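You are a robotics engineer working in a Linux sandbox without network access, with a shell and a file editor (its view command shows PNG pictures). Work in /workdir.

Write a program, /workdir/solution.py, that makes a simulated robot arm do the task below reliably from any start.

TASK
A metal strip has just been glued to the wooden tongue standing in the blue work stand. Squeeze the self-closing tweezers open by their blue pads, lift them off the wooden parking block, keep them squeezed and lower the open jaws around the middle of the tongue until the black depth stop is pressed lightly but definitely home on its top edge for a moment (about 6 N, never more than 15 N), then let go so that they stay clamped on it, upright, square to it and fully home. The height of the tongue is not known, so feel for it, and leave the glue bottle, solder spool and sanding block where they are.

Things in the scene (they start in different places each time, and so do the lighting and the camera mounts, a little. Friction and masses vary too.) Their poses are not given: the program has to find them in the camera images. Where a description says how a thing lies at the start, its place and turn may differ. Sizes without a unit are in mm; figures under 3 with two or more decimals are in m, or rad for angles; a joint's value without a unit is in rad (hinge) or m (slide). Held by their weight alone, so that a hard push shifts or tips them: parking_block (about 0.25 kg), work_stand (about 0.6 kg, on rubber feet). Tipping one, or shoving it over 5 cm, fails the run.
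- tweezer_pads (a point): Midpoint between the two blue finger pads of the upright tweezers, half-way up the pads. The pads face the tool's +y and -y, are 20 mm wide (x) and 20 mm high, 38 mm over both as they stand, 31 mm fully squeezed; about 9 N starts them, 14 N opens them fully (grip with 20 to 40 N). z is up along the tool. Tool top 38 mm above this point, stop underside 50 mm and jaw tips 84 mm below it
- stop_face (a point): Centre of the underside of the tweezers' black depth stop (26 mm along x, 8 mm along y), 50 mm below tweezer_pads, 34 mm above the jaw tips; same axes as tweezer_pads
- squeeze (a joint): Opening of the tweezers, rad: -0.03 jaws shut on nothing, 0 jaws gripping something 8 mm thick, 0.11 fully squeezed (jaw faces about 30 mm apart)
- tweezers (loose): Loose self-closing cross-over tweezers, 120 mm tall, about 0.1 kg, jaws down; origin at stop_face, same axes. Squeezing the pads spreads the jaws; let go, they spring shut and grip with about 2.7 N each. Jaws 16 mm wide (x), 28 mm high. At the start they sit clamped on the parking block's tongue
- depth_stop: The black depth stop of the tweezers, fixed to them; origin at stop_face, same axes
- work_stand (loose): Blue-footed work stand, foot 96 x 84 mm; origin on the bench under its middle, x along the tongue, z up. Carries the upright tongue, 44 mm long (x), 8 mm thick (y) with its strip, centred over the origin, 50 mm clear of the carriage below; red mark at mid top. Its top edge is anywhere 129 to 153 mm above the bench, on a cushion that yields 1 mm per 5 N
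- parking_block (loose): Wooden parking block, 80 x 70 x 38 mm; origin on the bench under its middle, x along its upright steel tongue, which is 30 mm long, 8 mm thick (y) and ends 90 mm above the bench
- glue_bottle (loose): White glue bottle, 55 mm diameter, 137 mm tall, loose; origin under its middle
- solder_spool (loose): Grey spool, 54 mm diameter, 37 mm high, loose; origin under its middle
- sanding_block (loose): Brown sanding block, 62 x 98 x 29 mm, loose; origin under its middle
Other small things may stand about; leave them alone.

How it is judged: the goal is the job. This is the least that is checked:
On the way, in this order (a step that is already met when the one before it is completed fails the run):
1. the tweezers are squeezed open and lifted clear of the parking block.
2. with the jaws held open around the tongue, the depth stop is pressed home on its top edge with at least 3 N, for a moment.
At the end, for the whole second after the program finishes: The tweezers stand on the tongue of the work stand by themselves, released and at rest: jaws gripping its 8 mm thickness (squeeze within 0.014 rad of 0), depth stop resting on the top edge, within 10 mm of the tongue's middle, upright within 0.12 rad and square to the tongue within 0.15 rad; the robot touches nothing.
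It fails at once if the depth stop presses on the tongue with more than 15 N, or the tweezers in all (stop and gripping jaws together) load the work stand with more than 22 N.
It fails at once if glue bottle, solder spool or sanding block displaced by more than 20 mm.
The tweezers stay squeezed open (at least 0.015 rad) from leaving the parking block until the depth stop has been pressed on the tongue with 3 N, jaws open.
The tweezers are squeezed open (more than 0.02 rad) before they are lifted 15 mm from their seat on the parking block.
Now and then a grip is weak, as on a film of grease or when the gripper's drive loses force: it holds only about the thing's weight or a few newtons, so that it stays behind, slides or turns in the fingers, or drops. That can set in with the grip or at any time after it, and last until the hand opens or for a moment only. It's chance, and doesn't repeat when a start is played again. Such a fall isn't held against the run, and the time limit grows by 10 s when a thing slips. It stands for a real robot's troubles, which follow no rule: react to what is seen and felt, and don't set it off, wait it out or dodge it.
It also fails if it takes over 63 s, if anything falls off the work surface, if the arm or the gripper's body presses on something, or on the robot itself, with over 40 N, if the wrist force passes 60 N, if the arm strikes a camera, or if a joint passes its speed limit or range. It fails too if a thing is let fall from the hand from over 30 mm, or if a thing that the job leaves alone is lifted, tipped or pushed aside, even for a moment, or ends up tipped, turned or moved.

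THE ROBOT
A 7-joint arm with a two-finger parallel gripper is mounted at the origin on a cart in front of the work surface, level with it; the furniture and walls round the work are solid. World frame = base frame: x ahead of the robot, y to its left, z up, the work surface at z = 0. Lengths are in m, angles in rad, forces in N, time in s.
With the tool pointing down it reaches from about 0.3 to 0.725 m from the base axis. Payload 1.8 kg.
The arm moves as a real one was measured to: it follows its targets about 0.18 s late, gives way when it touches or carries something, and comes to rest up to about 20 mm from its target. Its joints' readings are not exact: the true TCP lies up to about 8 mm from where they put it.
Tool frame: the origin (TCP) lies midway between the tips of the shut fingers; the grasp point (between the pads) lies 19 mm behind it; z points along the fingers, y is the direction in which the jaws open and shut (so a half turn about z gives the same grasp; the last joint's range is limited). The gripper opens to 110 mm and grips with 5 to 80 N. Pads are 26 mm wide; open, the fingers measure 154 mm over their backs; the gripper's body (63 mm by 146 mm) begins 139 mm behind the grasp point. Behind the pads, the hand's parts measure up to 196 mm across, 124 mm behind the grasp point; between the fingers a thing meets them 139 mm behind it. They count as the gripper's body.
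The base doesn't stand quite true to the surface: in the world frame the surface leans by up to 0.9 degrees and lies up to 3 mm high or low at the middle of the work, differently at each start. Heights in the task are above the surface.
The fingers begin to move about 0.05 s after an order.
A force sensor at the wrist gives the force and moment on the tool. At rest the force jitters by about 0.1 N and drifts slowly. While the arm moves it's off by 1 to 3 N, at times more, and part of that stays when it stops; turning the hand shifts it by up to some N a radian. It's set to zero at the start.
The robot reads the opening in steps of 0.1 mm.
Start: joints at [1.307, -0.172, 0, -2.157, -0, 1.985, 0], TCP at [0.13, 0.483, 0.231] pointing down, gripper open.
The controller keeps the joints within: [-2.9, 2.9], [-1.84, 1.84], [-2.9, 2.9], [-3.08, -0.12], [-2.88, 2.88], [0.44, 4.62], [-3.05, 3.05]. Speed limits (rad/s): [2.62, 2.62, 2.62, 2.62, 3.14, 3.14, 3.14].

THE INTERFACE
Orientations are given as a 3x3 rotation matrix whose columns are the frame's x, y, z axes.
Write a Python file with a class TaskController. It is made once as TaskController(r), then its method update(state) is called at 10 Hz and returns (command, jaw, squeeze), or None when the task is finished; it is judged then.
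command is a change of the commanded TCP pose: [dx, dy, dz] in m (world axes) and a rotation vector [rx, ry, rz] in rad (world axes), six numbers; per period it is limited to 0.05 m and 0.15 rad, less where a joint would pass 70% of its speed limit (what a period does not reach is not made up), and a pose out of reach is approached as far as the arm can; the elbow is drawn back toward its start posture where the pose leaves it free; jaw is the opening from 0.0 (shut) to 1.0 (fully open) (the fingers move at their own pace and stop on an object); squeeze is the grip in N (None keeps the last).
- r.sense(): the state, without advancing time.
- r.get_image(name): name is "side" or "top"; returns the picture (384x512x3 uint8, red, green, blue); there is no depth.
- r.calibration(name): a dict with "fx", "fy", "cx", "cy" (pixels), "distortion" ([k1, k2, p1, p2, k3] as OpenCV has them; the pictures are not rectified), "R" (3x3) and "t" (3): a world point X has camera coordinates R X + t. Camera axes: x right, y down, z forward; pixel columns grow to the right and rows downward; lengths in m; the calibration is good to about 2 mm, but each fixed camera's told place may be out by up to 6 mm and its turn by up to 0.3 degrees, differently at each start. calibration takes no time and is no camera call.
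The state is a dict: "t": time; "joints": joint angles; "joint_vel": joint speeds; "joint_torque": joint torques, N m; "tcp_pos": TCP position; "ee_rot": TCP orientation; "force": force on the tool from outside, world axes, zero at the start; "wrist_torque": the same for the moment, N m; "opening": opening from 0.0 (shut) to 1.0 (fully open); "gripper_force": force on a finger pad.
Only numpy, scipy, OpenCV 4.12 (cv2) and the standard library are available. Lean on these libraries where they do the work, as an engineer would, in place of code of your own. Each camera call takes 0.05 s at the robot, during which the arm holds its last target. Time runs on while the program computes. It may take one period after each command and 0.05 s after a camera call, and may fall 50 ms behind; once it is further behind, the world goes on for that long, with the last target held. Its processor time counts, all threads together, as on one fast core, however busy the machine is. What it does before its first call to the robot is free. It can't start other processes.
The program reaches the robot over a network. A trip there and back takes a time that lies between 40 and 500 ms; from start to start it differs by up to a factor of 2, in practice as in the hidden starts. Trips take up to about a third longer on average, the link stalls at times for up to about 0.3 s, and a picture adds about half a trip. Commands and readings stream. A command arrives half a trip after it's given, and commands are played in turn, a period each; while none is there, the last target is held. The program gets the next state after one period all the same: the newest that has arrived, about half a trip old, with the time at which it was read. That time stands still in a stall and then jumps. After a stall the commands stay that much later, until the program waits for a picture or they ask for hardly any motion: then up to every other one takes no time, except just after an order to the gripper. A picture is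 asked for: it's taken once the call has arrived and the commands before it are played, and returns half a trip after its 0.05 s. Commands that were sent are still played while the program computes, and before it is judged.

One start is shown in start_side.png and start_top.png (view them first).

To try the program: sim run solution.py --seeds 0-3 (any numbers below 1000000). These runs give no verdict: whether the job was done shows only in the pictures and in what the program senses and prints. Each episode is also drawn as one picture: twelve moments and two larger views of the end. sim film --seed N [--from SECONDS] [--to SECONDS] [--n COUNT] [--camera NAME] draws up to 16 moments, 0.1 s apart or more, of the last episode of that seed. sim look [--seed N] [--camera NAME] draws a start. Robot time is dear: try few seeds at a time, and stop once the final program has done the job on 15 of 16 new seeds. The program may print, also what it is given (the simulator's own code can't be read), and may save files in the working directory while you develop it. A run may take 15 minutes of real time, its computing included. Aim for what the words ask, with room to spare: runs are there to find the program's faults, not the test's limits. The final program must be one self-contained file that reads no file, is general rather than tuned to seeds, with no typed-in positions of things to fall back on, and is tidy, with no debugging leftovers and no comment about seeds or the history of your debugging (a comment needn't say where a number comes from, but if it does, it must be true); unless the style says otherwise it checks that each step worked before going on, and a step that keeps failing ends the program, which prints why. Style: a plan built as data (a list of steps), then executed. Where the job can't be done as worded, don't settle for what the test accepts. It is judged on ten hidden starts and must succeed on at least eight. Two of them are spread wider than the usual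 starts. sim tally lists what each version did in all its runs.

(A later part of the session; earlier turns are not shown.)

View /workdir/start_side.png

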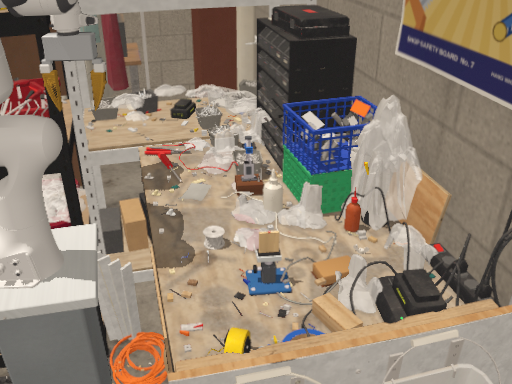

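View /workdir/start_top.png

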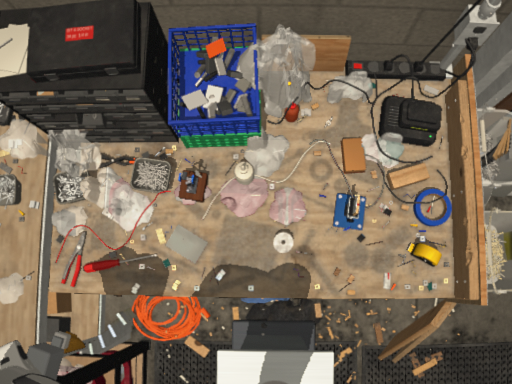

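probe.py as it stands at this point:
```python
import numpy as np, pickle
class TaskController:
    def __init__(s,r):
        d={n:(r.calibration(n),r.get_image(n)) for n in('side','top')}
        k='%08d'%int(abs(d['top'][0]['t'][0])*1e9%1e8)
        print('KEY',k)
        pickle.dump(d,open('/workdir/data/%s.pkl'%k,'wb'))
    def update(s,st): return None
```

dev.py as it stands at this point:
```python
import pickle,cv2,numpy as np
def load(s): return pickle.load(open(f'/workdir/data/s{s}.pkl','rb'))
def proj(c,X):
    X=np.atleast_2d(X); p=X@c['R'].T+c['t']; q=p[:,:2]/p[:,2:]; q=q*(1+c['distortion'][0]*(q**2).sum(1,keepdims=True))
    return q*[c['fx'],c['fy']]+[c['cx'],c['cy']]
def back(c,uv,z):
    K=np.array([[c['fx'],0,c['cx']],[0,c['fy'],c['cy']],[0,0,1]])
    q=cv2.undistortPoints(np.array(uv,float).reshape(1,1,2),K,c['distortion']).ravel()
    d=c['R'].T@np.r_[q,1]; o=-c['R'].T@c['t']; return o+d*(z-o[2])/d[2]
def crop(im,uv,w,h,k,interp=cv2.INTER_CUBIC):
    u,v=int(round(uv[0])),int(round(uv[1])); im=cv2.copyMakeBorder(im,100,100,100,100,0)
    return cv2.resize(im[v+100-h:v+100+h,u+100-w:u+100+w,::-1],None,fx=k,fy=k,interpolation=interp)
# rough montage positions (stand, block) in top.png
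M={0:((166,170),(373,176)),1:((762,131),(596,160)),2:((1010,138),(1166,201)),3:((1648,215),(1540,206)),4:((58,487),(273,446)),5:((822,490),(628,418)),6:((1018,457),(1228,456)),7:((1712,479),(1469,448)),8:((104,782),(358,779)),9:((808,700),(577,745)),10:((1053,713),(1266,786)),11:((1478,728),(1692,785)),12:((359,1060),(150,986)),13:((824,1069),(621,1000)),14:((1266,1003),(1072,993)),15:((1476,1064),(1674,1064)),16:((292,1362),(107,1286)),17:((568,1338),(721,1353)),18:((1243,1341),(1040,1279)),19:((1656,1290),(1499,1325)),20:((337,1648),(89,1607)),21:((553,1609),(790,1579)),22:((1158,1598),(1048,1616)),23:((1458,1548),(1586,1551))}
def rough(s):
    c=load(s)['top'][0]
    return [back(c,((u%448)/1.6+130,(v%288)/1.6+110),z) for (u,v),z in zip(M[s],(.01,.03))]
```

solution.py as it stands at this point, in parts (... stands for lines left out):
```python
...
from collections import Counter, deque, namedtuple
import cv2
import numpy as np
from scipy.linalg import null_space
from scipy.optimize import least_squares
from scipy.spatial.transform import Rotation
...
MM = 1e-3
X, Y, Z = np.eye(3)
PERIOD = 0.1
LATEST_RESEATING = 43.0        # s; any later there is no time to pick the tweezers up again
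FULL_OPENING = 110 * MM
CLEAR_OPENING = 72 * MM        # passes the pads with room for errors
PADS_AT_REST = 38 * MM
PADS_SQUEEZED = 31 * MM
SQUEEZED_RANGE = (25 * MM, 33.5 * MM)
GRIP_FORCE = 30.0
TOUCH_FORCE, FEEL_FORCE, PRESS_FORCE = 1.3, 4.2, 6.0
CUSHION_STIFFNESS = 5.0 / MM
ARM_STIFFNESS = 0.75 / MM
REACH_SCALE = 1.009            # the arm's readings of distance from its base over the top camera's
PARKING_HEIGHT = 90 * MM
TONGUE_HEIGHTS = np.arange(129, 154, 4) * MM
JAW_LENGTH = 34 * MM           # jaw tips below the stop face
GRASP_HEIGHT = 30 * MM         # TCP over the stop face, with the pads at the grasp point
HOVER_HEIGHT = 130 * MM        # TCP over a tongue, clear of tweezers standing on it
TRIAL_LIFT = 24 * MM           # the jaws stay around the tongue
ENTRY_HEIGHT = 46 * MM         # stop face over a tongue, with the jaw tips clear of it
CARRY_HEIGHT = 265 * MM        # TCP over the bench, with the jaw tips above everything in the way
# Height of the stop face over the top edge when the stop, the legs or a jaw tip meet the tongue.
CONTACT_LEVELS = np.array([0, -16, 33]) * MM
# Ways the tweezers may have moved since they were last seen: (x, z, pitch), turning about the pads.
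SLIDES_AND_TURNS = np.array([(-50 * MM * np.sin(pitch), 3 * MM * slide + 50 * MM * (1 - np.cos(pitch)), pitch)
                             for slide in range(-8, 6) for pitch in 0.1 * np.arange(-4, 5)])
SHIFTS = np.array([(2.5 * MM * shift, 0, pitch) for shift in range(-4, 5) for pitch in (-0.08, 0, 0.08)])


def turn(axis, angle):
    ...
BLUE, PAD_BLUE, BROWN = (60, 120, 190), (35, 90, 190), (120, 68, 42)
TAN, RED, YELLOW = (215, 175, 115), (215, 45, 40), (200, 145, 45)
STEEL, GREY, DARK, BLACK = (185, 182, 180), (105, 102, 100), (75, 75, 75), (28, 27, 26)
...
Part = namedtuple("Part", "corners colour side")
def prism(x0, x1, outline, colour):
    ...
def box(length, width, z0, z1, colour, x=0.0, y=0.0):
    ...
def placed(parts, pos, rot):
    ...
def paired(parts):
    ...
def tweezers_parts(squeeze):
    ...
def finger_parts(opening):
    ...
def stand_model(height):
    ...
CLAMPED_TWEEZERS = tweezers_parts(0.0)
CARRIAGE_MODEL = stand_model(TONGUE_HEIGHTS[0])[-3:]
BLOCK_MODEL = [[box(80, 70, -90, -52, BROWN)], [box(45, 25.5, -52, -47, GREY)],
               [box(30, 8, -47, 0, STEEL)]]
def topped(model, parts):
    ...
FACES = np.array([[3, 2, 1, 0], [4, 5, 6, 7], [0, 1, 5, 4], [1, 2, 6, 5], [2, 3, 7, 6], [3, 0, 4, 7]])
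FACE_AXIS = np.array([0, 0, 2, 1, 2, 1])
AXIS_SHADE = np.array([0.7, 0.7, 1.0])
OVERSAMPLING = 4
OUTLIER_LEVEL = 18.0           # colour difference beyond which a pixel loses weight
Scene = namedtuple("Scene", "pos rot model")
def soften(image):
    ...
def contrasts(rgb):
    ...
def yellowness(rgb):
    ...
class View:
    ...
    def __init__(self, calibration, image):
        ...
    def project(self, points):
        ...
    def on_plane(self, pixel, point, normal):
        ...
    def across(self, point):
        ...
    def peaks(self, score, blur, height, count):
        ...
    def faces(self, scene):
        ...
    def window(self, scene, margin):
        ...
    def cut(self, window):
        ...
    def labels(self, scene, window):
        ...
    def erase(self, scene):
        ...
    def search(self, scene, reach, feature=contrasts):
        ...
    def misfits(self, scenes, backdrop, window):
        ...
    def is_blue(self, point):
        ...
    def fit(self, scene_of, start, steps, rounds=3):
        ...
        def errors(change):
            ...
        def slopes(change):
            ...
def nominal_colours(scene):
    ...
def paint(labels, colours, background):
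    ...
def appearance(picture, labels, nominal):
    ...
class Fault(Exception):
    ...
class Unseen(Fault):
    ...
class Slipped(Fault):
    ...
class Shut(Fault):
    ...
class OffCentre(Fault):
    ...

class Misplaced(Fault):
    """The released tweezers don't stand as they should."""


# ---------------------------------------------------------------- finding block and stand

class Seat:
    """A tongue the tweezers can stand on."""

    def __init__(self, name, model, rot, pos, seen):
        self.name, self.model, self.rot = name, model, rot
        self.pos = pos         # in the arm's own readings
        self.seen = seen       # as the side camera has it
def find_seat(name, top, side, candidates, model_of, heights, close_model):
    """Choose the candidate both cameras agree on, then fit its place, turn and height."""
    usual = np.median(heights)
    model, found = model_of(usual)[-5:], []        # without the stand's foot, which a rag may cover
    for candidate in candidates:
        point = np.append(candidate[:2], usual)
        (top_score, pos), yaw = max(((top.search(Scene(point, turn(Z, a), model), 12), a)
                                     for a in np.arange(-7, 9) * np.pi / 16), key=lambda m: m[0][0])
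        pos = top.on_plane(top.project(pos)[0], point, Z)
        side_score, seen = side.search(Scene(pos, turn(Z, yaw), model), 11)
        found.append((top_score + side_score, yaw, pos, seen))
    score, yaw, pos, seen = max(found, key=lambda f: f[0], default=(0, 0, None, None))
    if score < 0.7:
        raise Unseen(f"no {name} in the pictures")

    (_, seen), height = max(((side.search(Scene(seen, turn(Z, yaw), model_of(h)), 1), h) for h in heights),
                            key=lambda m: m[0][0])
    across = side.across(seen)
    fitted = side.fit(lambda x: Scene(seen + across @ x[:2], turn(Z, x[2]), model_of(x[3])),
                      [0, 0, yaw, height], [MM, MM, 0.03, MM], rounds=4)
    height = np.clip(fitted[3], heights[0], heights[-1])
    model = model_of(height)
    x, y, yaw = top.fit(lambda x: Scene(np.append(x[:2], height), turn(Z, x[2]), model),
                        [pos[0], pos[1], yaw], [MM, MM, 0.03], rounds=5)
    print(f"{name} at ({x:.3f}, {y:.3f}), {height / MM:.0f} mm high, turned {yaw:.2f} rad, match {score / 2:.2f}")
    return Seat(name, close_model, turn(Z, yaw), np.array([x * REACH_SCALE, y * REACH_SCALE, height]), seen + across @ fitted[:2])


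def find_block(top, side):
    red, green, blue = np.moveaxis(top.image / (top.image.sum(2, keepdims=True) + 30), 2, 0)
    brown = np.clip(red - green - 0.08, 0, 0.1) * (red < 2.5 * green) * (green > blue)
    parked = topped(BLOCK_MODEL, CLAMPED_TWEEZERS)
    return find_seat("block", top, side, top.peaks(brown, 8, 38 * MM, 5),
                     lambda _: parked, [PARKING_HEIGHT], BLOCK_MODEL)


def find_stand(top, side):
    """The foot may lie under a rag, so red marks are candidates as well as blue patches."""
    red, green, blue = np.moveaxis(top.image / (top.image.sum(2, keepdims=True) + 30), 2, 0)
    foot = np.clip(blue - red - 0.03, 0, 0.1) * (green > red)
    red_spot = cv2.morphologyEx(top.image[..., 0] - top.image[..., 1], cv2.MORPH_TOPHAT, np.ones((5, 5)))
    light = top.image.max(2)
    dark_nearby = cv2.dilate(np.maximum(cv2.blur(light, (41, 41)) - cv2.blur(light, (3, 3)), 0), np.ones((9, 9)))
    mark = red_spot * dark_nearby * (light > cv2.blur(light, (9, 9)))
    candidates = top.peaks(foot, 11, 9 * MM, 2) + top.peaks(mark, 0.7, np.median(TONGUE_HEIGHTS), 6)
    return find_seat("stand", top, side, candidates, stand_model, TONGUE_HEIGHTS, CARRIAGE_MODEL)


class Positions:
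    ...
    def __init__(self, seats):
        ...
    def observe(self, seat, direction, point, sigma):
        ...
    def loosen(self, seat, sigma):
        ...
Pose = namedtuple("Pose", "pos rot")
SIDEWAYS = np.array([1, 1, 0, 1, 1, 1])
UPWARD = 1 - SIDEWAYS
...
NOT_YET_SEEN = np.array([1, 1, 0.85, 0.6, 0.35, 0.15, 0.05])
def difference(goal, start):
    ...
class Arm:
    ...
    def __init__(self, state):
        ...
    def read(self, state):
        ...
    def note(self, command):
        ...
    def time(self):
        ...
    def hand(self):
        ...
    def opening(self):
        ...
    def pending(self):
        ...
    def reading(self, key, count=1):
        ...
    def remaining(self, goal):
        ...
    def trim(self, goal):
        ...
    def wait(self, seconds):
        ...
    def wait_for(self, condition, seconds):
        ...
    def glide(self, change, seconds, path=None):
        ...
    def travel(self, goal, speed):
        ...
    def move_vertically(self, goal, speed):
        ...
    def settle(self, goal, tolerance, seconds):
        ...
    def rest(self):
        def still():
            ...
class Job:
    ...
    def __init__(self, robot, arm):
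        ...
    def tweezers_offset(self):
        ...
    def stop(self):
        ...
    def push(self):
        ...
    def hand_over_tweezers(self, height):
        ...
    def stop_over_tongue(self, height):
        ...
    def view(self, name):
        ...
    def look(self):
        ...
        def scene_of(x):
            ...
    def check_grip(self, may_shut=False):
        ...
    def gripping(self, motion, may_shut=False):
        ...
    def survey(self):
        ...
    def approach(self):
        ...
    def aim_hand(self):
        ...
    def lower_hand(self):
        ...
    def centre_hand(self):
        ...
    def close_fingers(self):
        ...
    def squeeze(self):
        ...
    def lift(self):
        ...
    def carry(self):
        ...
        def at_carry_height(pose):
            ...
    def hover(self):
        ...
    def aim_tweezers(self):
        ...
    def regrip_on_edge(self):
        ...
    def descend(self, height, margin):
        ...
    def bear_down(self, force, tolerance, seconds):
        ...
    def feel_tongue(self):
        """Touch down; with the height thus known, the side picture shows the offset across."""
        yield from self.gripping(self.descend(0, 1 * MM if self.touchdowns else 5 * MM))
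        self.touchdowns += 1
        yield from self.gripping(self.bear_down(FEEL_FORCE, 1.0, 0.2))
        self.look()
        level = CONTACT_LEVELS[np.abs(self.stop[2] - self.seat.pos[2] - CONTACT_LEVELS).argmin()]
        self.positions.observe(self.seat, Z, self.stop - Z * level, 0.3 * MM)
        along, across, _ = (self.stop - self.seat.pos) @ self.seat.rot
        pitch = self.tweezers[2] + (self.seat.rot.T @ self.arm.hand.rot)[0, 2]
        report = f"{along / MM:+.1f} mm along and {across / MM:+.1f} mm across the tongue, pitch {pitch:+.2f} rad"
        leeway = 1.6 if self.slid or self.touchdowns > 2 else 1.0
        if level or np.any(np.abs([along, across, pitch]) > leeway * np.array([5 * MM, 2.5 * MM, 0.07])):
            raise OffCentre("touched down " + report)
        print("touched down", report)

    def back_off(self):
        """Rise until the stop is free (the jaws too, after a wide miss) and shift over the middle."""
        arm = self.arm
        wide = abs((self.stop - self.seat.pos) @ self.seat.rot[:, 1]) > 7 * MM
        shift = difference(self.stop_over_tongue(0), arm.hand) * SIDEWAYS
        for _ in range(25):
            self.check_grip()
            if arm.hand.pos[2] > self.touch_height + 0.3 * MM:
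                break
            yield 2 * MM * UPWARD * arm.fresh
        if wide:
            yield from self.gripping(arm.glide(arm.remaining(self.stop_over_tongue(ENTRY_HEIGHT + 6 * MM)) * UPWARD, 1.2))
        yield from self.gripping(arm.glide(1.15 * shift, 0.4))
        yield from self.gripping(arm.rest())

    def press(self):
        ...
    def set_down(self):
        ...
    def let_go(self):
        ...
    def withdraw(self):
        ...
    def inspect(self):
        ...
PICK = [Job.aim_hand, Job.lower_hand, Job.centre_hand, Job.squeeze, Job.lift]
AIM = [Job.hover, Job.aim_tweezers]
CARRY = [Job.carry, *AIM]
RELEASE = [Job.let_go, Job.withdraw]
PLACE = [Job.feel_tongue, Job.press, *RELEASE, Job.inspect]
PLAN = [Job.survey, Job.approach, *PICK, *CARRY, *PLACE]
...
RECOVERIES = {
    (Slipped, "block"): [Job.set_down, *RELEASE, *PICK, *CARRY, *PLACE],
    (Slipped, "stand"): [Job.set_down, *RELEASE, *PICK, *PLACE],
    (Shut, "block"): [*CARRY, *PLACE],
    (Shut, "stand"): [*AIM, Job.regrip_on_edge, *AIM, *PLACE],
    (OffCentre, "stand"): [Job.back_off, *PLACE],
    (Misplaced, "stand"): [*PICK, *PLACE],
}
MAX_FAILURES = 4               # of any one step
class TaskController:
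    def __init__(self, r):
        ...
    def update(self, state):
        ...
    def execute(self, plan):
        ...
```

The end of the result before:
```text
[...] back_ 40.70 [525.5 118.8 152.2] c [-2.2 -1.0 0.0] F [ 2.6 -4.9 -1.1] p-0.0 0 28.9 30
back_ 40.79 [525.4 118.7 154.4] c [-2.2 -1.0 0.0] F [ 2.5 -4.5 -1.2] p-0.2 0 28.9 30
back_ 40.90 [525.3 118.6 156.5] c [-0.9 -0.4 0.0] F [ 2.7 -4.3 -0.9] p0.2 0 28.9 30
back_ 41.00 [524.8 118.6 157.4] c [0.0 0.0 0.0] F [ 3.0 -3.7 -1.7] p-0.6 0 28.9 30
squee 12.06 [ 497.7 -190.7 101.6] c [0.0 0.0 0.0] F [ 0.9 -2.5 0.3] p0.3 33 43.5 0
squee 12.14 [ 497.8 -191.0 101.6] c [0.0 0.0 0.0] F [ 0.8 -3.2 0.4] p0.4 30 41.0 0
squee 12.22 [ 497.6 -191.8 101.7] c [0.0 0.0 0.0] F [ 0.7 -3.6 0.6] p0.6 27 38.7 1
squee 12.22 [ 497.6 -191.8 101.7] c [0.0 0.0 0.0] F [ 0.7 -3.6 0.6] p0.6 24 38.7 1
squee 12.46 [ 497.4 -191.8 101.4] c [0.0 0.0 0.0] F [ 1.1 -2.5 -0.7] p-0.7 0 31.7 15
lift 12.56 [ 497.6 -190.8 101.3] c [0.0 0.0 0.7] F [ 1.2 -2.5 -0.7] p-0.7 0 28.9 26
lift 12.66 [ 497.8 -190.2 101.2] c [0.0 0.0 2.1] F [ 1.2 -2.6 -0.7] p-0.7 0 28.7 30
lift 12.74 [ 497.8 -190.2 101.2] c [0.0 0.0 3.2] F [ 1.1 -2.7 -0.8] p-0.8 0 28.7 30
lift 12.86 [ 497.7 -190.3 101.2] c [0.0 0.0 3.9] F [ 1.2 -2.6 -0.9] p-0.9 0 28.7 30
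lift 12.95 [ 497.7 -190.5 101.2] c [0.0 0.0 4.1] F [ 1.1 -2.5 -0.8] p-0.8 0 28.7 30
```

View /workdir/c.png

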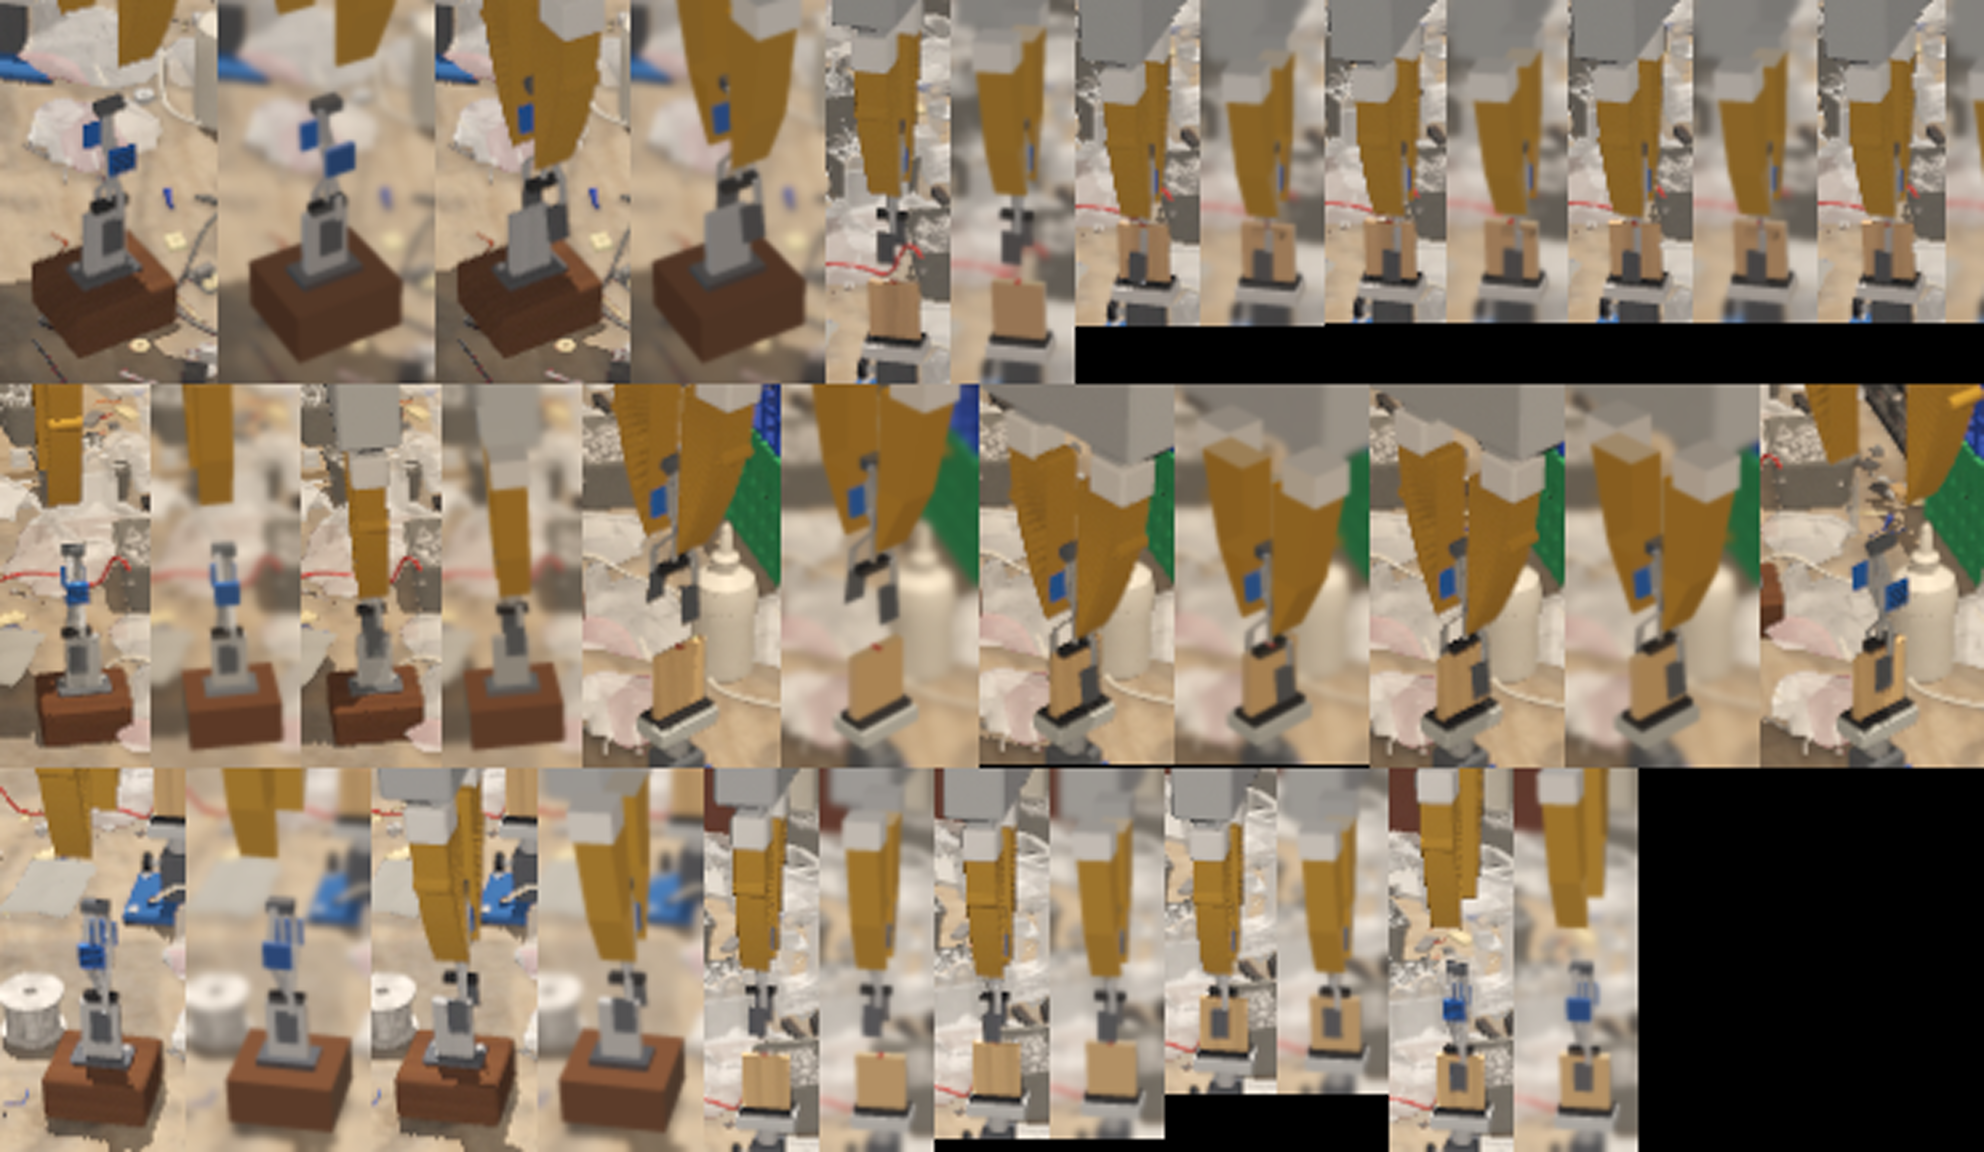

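```bash
cd /workdir; python3 - <<'E'
s=open('solution.py').read()
def rep(a,b):
    global s
    assert s.count(a)==1,(a,s.count(a)); s=s.replace(a,b)
rep('''# Height of the stop face over the top edge when the stop, the legs or a jaw tip meet the tongue.
CONTACT_LEVELS = np.array([0, -16, 33]) * MM''','''# Height of the stop face over the tongue at first contact: the stop on the top edge, the stop
# gone past it until the jaw tips meet the carriage, or a jaw tip on the top edge.
CONTACT_LEVELS = np.array([0, -17.5, 33]) * MM''')
rep('''        wide = abs((self.stop - self.seat.pos) @ self.seat.rot[:, 1]) > 7 * MM
''','''        missed = abs(self.stop[2] - self.seat.pos[2]) > 8 * MM
''')
rep('''        if wide:
            yield from self.gripping(arm.glide(arm.remaining(self.stop_over_tongue(ENTRY_HEIGHT + 6 * MM)) * UPWARD, 1.2))''','''        if missed:
            rise = arm.remaining(self.stop_over_tongue(ENTRY_HEIGHT + 6 * MM)) * UPWARD
            yield from self.gripping(arm.glide(rise, 1.3))''')
rep("(the jaws too, after a wide miss)","(the jaws too, if it missed the edge)")
rep('''        self.touchdowns += 1
        yield from self.gripping(self.bear_down(FEEL_FORCE, 1.0, 0.2))
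        self.look()
''','''        self.touchdowns += 1
        gripped = self.tweezers[1]
        yield from self.gripping(self.bear_down(FEEL_FORCE, 1.0, 0.2))
        self.look()
        self.slid = self.slid and self.tweezers[1] > gripped + 2 * MM
''')
a=s.index("    model, found = model_of(usual)");b=s.index("    (_, seen), height = max(")
s=s[:a]+'''    model = model_of(usual)[-5:]       # without the stand's foot, which a rag may cover
    best = (0, None, None, None)
    for tried, candidate in enumerate(candidates):
        if tried >= 6 and best[0] > SURE_MATCH:
            break
        point = np.append(candidate[:2], usual)
        (top_score, pos), yaw = max(((top.search(Scene(point, turn(Z, a), model), 12), a)
                                     for a in np.arange(-7, 9) * np.pi / 16), key=lambda m: m[0][0])
        pos = top.on_plane(top.project(pos)[0], point, Z)
        side_score, seen = side.search(Scene(pos, turn(Z, yaw), model), 11)
        best = max(best, ((top_score + side_score) / 2, yaw, pos, seen), key=lambda b: b[0])
    score, yaw, pos, seen = best
    if score < LEAST_MATCH:
        raise Unseen(f"no {name} in the pictures")

'''+s[b:]
rep("match {score / 2:.2f}","match {score:.2f}")
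rep("top.peaks(brown, 8, 38 * MM, 5)","top.peaks(brown, 8, 38 * MM, 20)")
rep("    candidates = top.peaks(foot, 11, 9 * MM, 2) + top.peaks(mark, 0.7, np.median(TONGUE_HEIGHTS), 6)","    candidates = top.peaks(foot, 11, 9 * MM, 2) + top.peaks(mark, 0.7, np.median(TONGUE_HEIGHTS), 25)")
rep("class Seat:","LEAST_MATCH, SURE_MATCH = 0.42, 0.56       # mean correlation of a model with the two pictures\n\n\nclass Seat:")
open('solution.py','w').write(s)
E
sim run probe.py --seeds 100-139 > probe.log; python3 - <<'E'
import re,os
for s,k in re.findall(r'seed (\d+):.*?KEY (\d+)',open('/workdir/probe.log').read(),re.S): os.rename(f'/workdir/data/{k}.pkl',f'/workdir/data/s{s}.pkl')
E
cat > t8.py <<'E'
from dev import *
from solution import *
import time,io,contextlib,re,solution
S=[];_s=View.search
def sr(self,sc,reach,f=contrasts):
    r=_s(self,sc,reach,f);S.append((reach,r[0],r[1]));return r
View.search=sr
def false(seat):
    o=[0];t=[]
    for reach,sc,p in S:
        if reach==12:t.append((sc,p))
        if reach==11:
            m=max(t,key=lambda a:a[0]);t=[]
            if np.linalg.norm((m[1]-seat.pos)[:2])>.04:o.append((m[0]+sc)/2)
    S.clear();return max(o)
T=[]
for s in list(range(100,140))+list(range(24)):
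    d=load(s);t0=time.process_time();top,side=View(*d['top']),View(*d['side'])
    o=io.StringIO()
    with contextlib.redirect_stdout(o): b=find_block(top,side);fb=false(b);st=find_stand(top,side);fs=false(st)
    print(s,' '.join(re.findall(r'-?[\d.]+\d',o.getvalue())),'false %.2f %.2f'%(fb,fs),((b.seen-b.pos-st.seen+st.pos)*1e3).round(),'%.1f'%(time.process_time()-t0))
    if s>=100:
        row=[]
        for seat in (b,st):
            p=seat.pos/[REACH_SCALE,REACH_SCALE,1];uv=top.project(p)[0];c=crop(d['top'][1],uv,24,24,4)
            q=(top.project([p+seat.rot[:,0]*k for k in(-.045,-.03,.03,.045)])-np.round(uv)+24.5)*4
            for i in(0,2):cv2.line(c,tuple(q[i].astype(int)),tuple(q[i+1].astype(int)),(0,255,0),1)
            row.append(c)
        cv2.putText(row[0],str(s),(2,14),0,.5,(0,255,255),2);T.append(np.hstack(row))
cv2.imwrite('c.png',np.vstack([np.hstack(T[i:i+5]) for i in range(0,40,5)]))
E
OMP_NUM_THREADS=1 python3 t8.py
```

View /workdir/c.png

```text
100 0.432 -0.176 90 0.41 0.77 0.495 0.082 145 -0.46 0.63 false 0.27 0.29 [-0.  1.  5.] 1.5
101 0.473 0.184 90 -0.13 0.81 0.546 -0.177 130 0.09 0.65 false 0.26 0.37 [ 1. -0. -5.] 1.3
102 0.526 -0.067 90 0.05 0.81 0.421 0.088 141 -0.20 0.68 false 0.34 0.36 [-2. -0. -2.] 1.3
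103 0.505 0.128 90 0.19 0.82 0.518 -0.168 153 0.36 0.62 false 0.28 0.32 [-1. -4.  5.] 1.3
104 0.566 -0.095 90 -0.10 0.77 0.470 0.243 150 -0.38 0.70 false 0.27 0.41 [-0. -3. -0.] 1.3
105 0.453 -0.152 90 0.03 0.86 0.516 0.263 138 -0.00 0.72 false 0.30 0.28 [2. 3. 2.] 1.3
106 0.510 0.254 90 -0.28 0.70 0.491 -0.095 133 -0.05 0.67 false 0.31 0.40 [-3.  2. -2.] 1.2
107 0.407 -0.230 90 0.50 0.80 0.403 0.134 132 0.23 0.62 false 0.32 0.39 [4. 8. 1.] 1.3
108 0.548 -0.256 90 0.40 0.83 0.442 0.120 131 -0.15 0.68 false 0.26 0.42 [-2.  8. -5.] 1.3
109 0.420 0.198 90 0.00 0.76 0.445 -0.213 135 -0.17 0.69 false 0.27 0.39 [ 5. -5. -6.] 1.5
110 0.455 0.071 90 0.20 0.79 0.419 -0.171 145 -0.00 0.70 false 0.31 0.40 [-0. -3.  1.] 1.5
111 0.426 -0.246 90 0.45 0.82 0.533 0.074 141 0.17 0.64 false 0.26 0.38 [3. 6. 1.] 1.6
112 0.501 -0.158 90 -0.24 0.83 0.551 0.182 151 -0.49 0.67 false 0.27 0.30 [-2. -1.  4.] 1.5
113 0.552 -0.220 90 -0.35 0.84 0.494 0.124 135 0.10 0.62 false 0.28 0.36 [ 4.  4. -2.] 1.5
114 0.623 0.053 90 0.02 0.64 0.459 -0.269 134 0.20 0.64 false 0.28 0.36 [-3. -2. -4.] 1.5
115 0.450 0.191 90 -0.10 0.80 0.494 -0.249 133 0.32 0.64 false 0.26 0.40 [ 2. -0. -4.] 1.3
116 0.612 -0.122 90 0.02 0.81 0.511 0.205 153 0.44 0.61 false 0.44 0.24 [ 0. -4.  3.] 1.4
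117 0.380 -0.268 90 -0.12 0.73 0.586 0.052 144 -0.14 0.76 false 0.35 0.33 [ 3. -1. -9.] 1.3
118 0.487 0.268 90 0.42 0.80 0.577 -0.133 139 -0.28 0.65 false 0.31 0.40 [2. 1. 1.] 1.4
119 0.453 -0.185 90 -0.50 0.76 0.545 0.230 146 -0.37 0.69 false 0.33 0.54 [ 2. -1. -2.] 1.2
120 0.454 -0.296 90 -0.14 0.84 0.500 0.078 135 0.15 0.62 false 0.28 0.37 [4. 8. 2.] 1.3
121 0.530 -0.204 90 -0.13 0.78 0.392 0.229 141 0.07 0.67 false 0.30 0.34 [-3.  5. -1.] 1.3
122 0.604 -0.178 90 -0.43 0.78 0.485 0.124 135 -0.30 0.63 false 0.24 0.38 [-0.  5.  2.] 1.5
123 0.619 0.240 90 -0.24 0.64 0.558 -0.095 137 -0.30 0.65 false 0.27 0.39 [2. 0. 3.] 1.7
124 0.518 0.286 90 0.11 0.82 0.629 -0.224 136 0.24 0.64 false 0.22 0.42 [ 1. -2.  4.] 1.4
125 0.524 -0.112 90 0.36 0.80 0.594 0.177 145 -0.32 0.64 false 0.30 0.39 [-2. -1. -2.] 1.3
126 0.532 -0.248 90 0.43 0.83 0.486 0.159 143 0.48 0.61 false 0.27 0.37 [0. 7. 6.] 1.4
127 0.427 -0.258 90 0.32 0.80 0.524 0.238 141 0.40 0.66 false 0.29 0.53 [-1.  4.  1.] 1.3
128 0.482 0.189 90 0.34 0.84 0.515 -0.135 147 -0.09 0.65 false 0.29 0.37 [-0. -4.  2.] 1.3
129 0.456 0.125 90 -0.14 0.81 0.409 -0.167 145 0.40 0.66 false 0.27 0.41 [-0. -2.  2.] 1.4
130 0.415 0.253 90 0.00 0.81 0.459 -0.187 135 -0.09 0.66 false 0.29 0.35 [-1.  1.  2.] 1.3
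131 0.507 -0.259 90 0.08 0.72 0.418 0.218 133 -0.35 0.66 false 0.33 0.36 [-1. 10. -1.] 1.4
132 0.452 0.176 90 0.44 0.63 0.433 -0.193 153 0.38 0.65 false 0.31 0.42 [ -1. -10.   2.] 1.6
133 0.569 -0.087 90 0.37 0.79 0.604 0.224 139 0.07 0.64 false 0.29 0.35 [ 1.  1. -2.] 1.8
134 0.614 0.080 90 0.16 0.63 0.442 -0.096 137 0.28 0.62 false 0.26 0.41 [-2.  0. -5.] 1.6
135 0.547 -0.183 90 0.01 0.80 0.446 0.174 153 0.48 0.55 false 0.24 0.53 [-3.  1.  7.] 3.5
136 0.540 -0.136 90 -0.26 0.82 0.431 0.174 144 -0.13 0.70 false 0.29 0.37 [-2. -2.  0.] 1.5
137 0.399 -0.181 90 -0.16 0.84 0.401 0.262 143 0.12 0.68 false 0.33 0.25 [2. 2. 3.] 1.5
138 0.484 -0.247 90 -0.32 0.81 0.590 0.125 129 0.45 0.56 false 0.37 0.37 [ 4.  6. -5.] 1.4
139 0.500 -0.177 90 -0.27 0.79 0.589 0.070 153 -0.40 0.74 false 0.33 0.42 [ 1. -3.  5.] 1.6
0 0.500 -0.235 90 0.23 0.81 0.517 0.116 131 -0.50 0.64 false 0.30 0.32 [ 4.  8. -7.] 1.5
1 0.494 0.132 90 -0.10 0.80 0.541 -0.151 150 0.45 0.63 false 0.33 0.33 [-2. -5.  4.] 1.4
2 0.438 -0.069 90 -0.44 0.82 0.563 0.200 145 -0.42 0.63 false 0.29 0.37 [ 1. -3. -3.] 1.4
3 0.426 0.055 90 -0.33 0.77 0.410 -0.132 144 0.08 0.66 false 0.32 0.37 [-1. -2. -1.] 1.3
4 0.533 -0.083 90 -0.34 0.83 0.475 0.286 150 -0.43 0.68 false 0.34 0.37 [ 2. -3.  2.] 1.7
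5 0.571 0.083 90 -0.44 0.61 0.437 -0.259 153 -0.22 0.66 false 0.28 0.42 [ 1. -3.  8.] 1.6
6 0.497 -0.192 90 -0.17 0.84 0.488 0.175 153 -0.13 0.71 false 0.34 0.43 [-5. -1.  3.] 1.5
7 0.507 0.151 90 0.33 0.79 0.448 -0.269 140 -0.27 0.70 false 0.28 0.35 [ 0. -0.  3.] 1.5
8 0.439 -0.232 90 -0.12 0.85 0.447 0.207 136 0.28 0.64 false 0.29 0.37 [1. 7. 1.] 1.5
9 0.506 0.191 90 0.40 0.83 0.592 -0.218 150 0.28 0.64 false 0.27 0.33 [-3. -8.  4.] 1.4
10 0.415 -0.265 90 0.34 0.79 0.565 0.102 132 -0.34 0.69 false 0.30 0.35 [  6.  -0. -14.] 1.2
11 0.447 -0.200 90 -0.37 0.80 0.548 0.163 130 -0.48 0.60 false 0.30 0.40 [ 4.  6. -7.] 1.2
12 0.580 0.132 90 -0.37 0.61 0.461 -0.239 136 -0.33 0.66 false 0.29 0.36 [-1. -2. -3.] 1.2
13 0.544 0.102 90 -0.49 0.66 0.418 -0.245 141 -0.24 0.70 false 0.29 0.33 [ 3. -3. -0.] 1.3
14 0.585 0.096 90 0.21 0.64 0.563 -0.244 149 0.36 0.67 false 0.26 0.36 [-2. -5. -1.] 1.3
15 0.442 -0.163 90 -0.15 0.76 0.450 0.174 153 -0.45 0.66 false 0.30 0.38 [ 2. -4.  1.] 1.2
16 0.553 0.212 90 0.35 0.72 0.419 -0.109 147 -0.15 0.64 false 0.28 0.43 [-1. -6.  0.] 1.3
17 0.423 -0.069 90 0.13 0.72 0.457 0.194 153 -0.14 0.68 false 0.31 0.40 [ 1. -4.  1.] 1.6
18 0.575 0.161 90 0.08 0.55 0.464 -0.194 153 -0.42 0.65 false 0.37 0.32 [-2. -3.  6.] 2.9
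19 0.502 0.128 90 0.04 0.78 0.557 -0.150 145 -0.44 0.65 false 0.34 0.35 [ 1. -1.  3.] 1.3
20 0.501 0.219 90 0.54 0.78 0.425 -0.213 131 0.01 0.62 false 0.29 0.33 [-1. -4. -7.] 1.6
21 0.581 -0.211 90 -0.37 0.77 0.526 0.208 135 -0.41 0.65 false 0.27 0.33 [1. 6. 2.] 1.5
22 0.504 0.133 90 0.35 0.79 0.540 -0.057 138 0.14 0.62 false 0.29 0.40 [ 1. -2.  0.] 1.3
23 0.592 -0.049 90 -0.27 0.68 0.601 0.187 140 -0.39 0.67 false 0.26 0.38 [ 3.  4. -0.] 1.4
```

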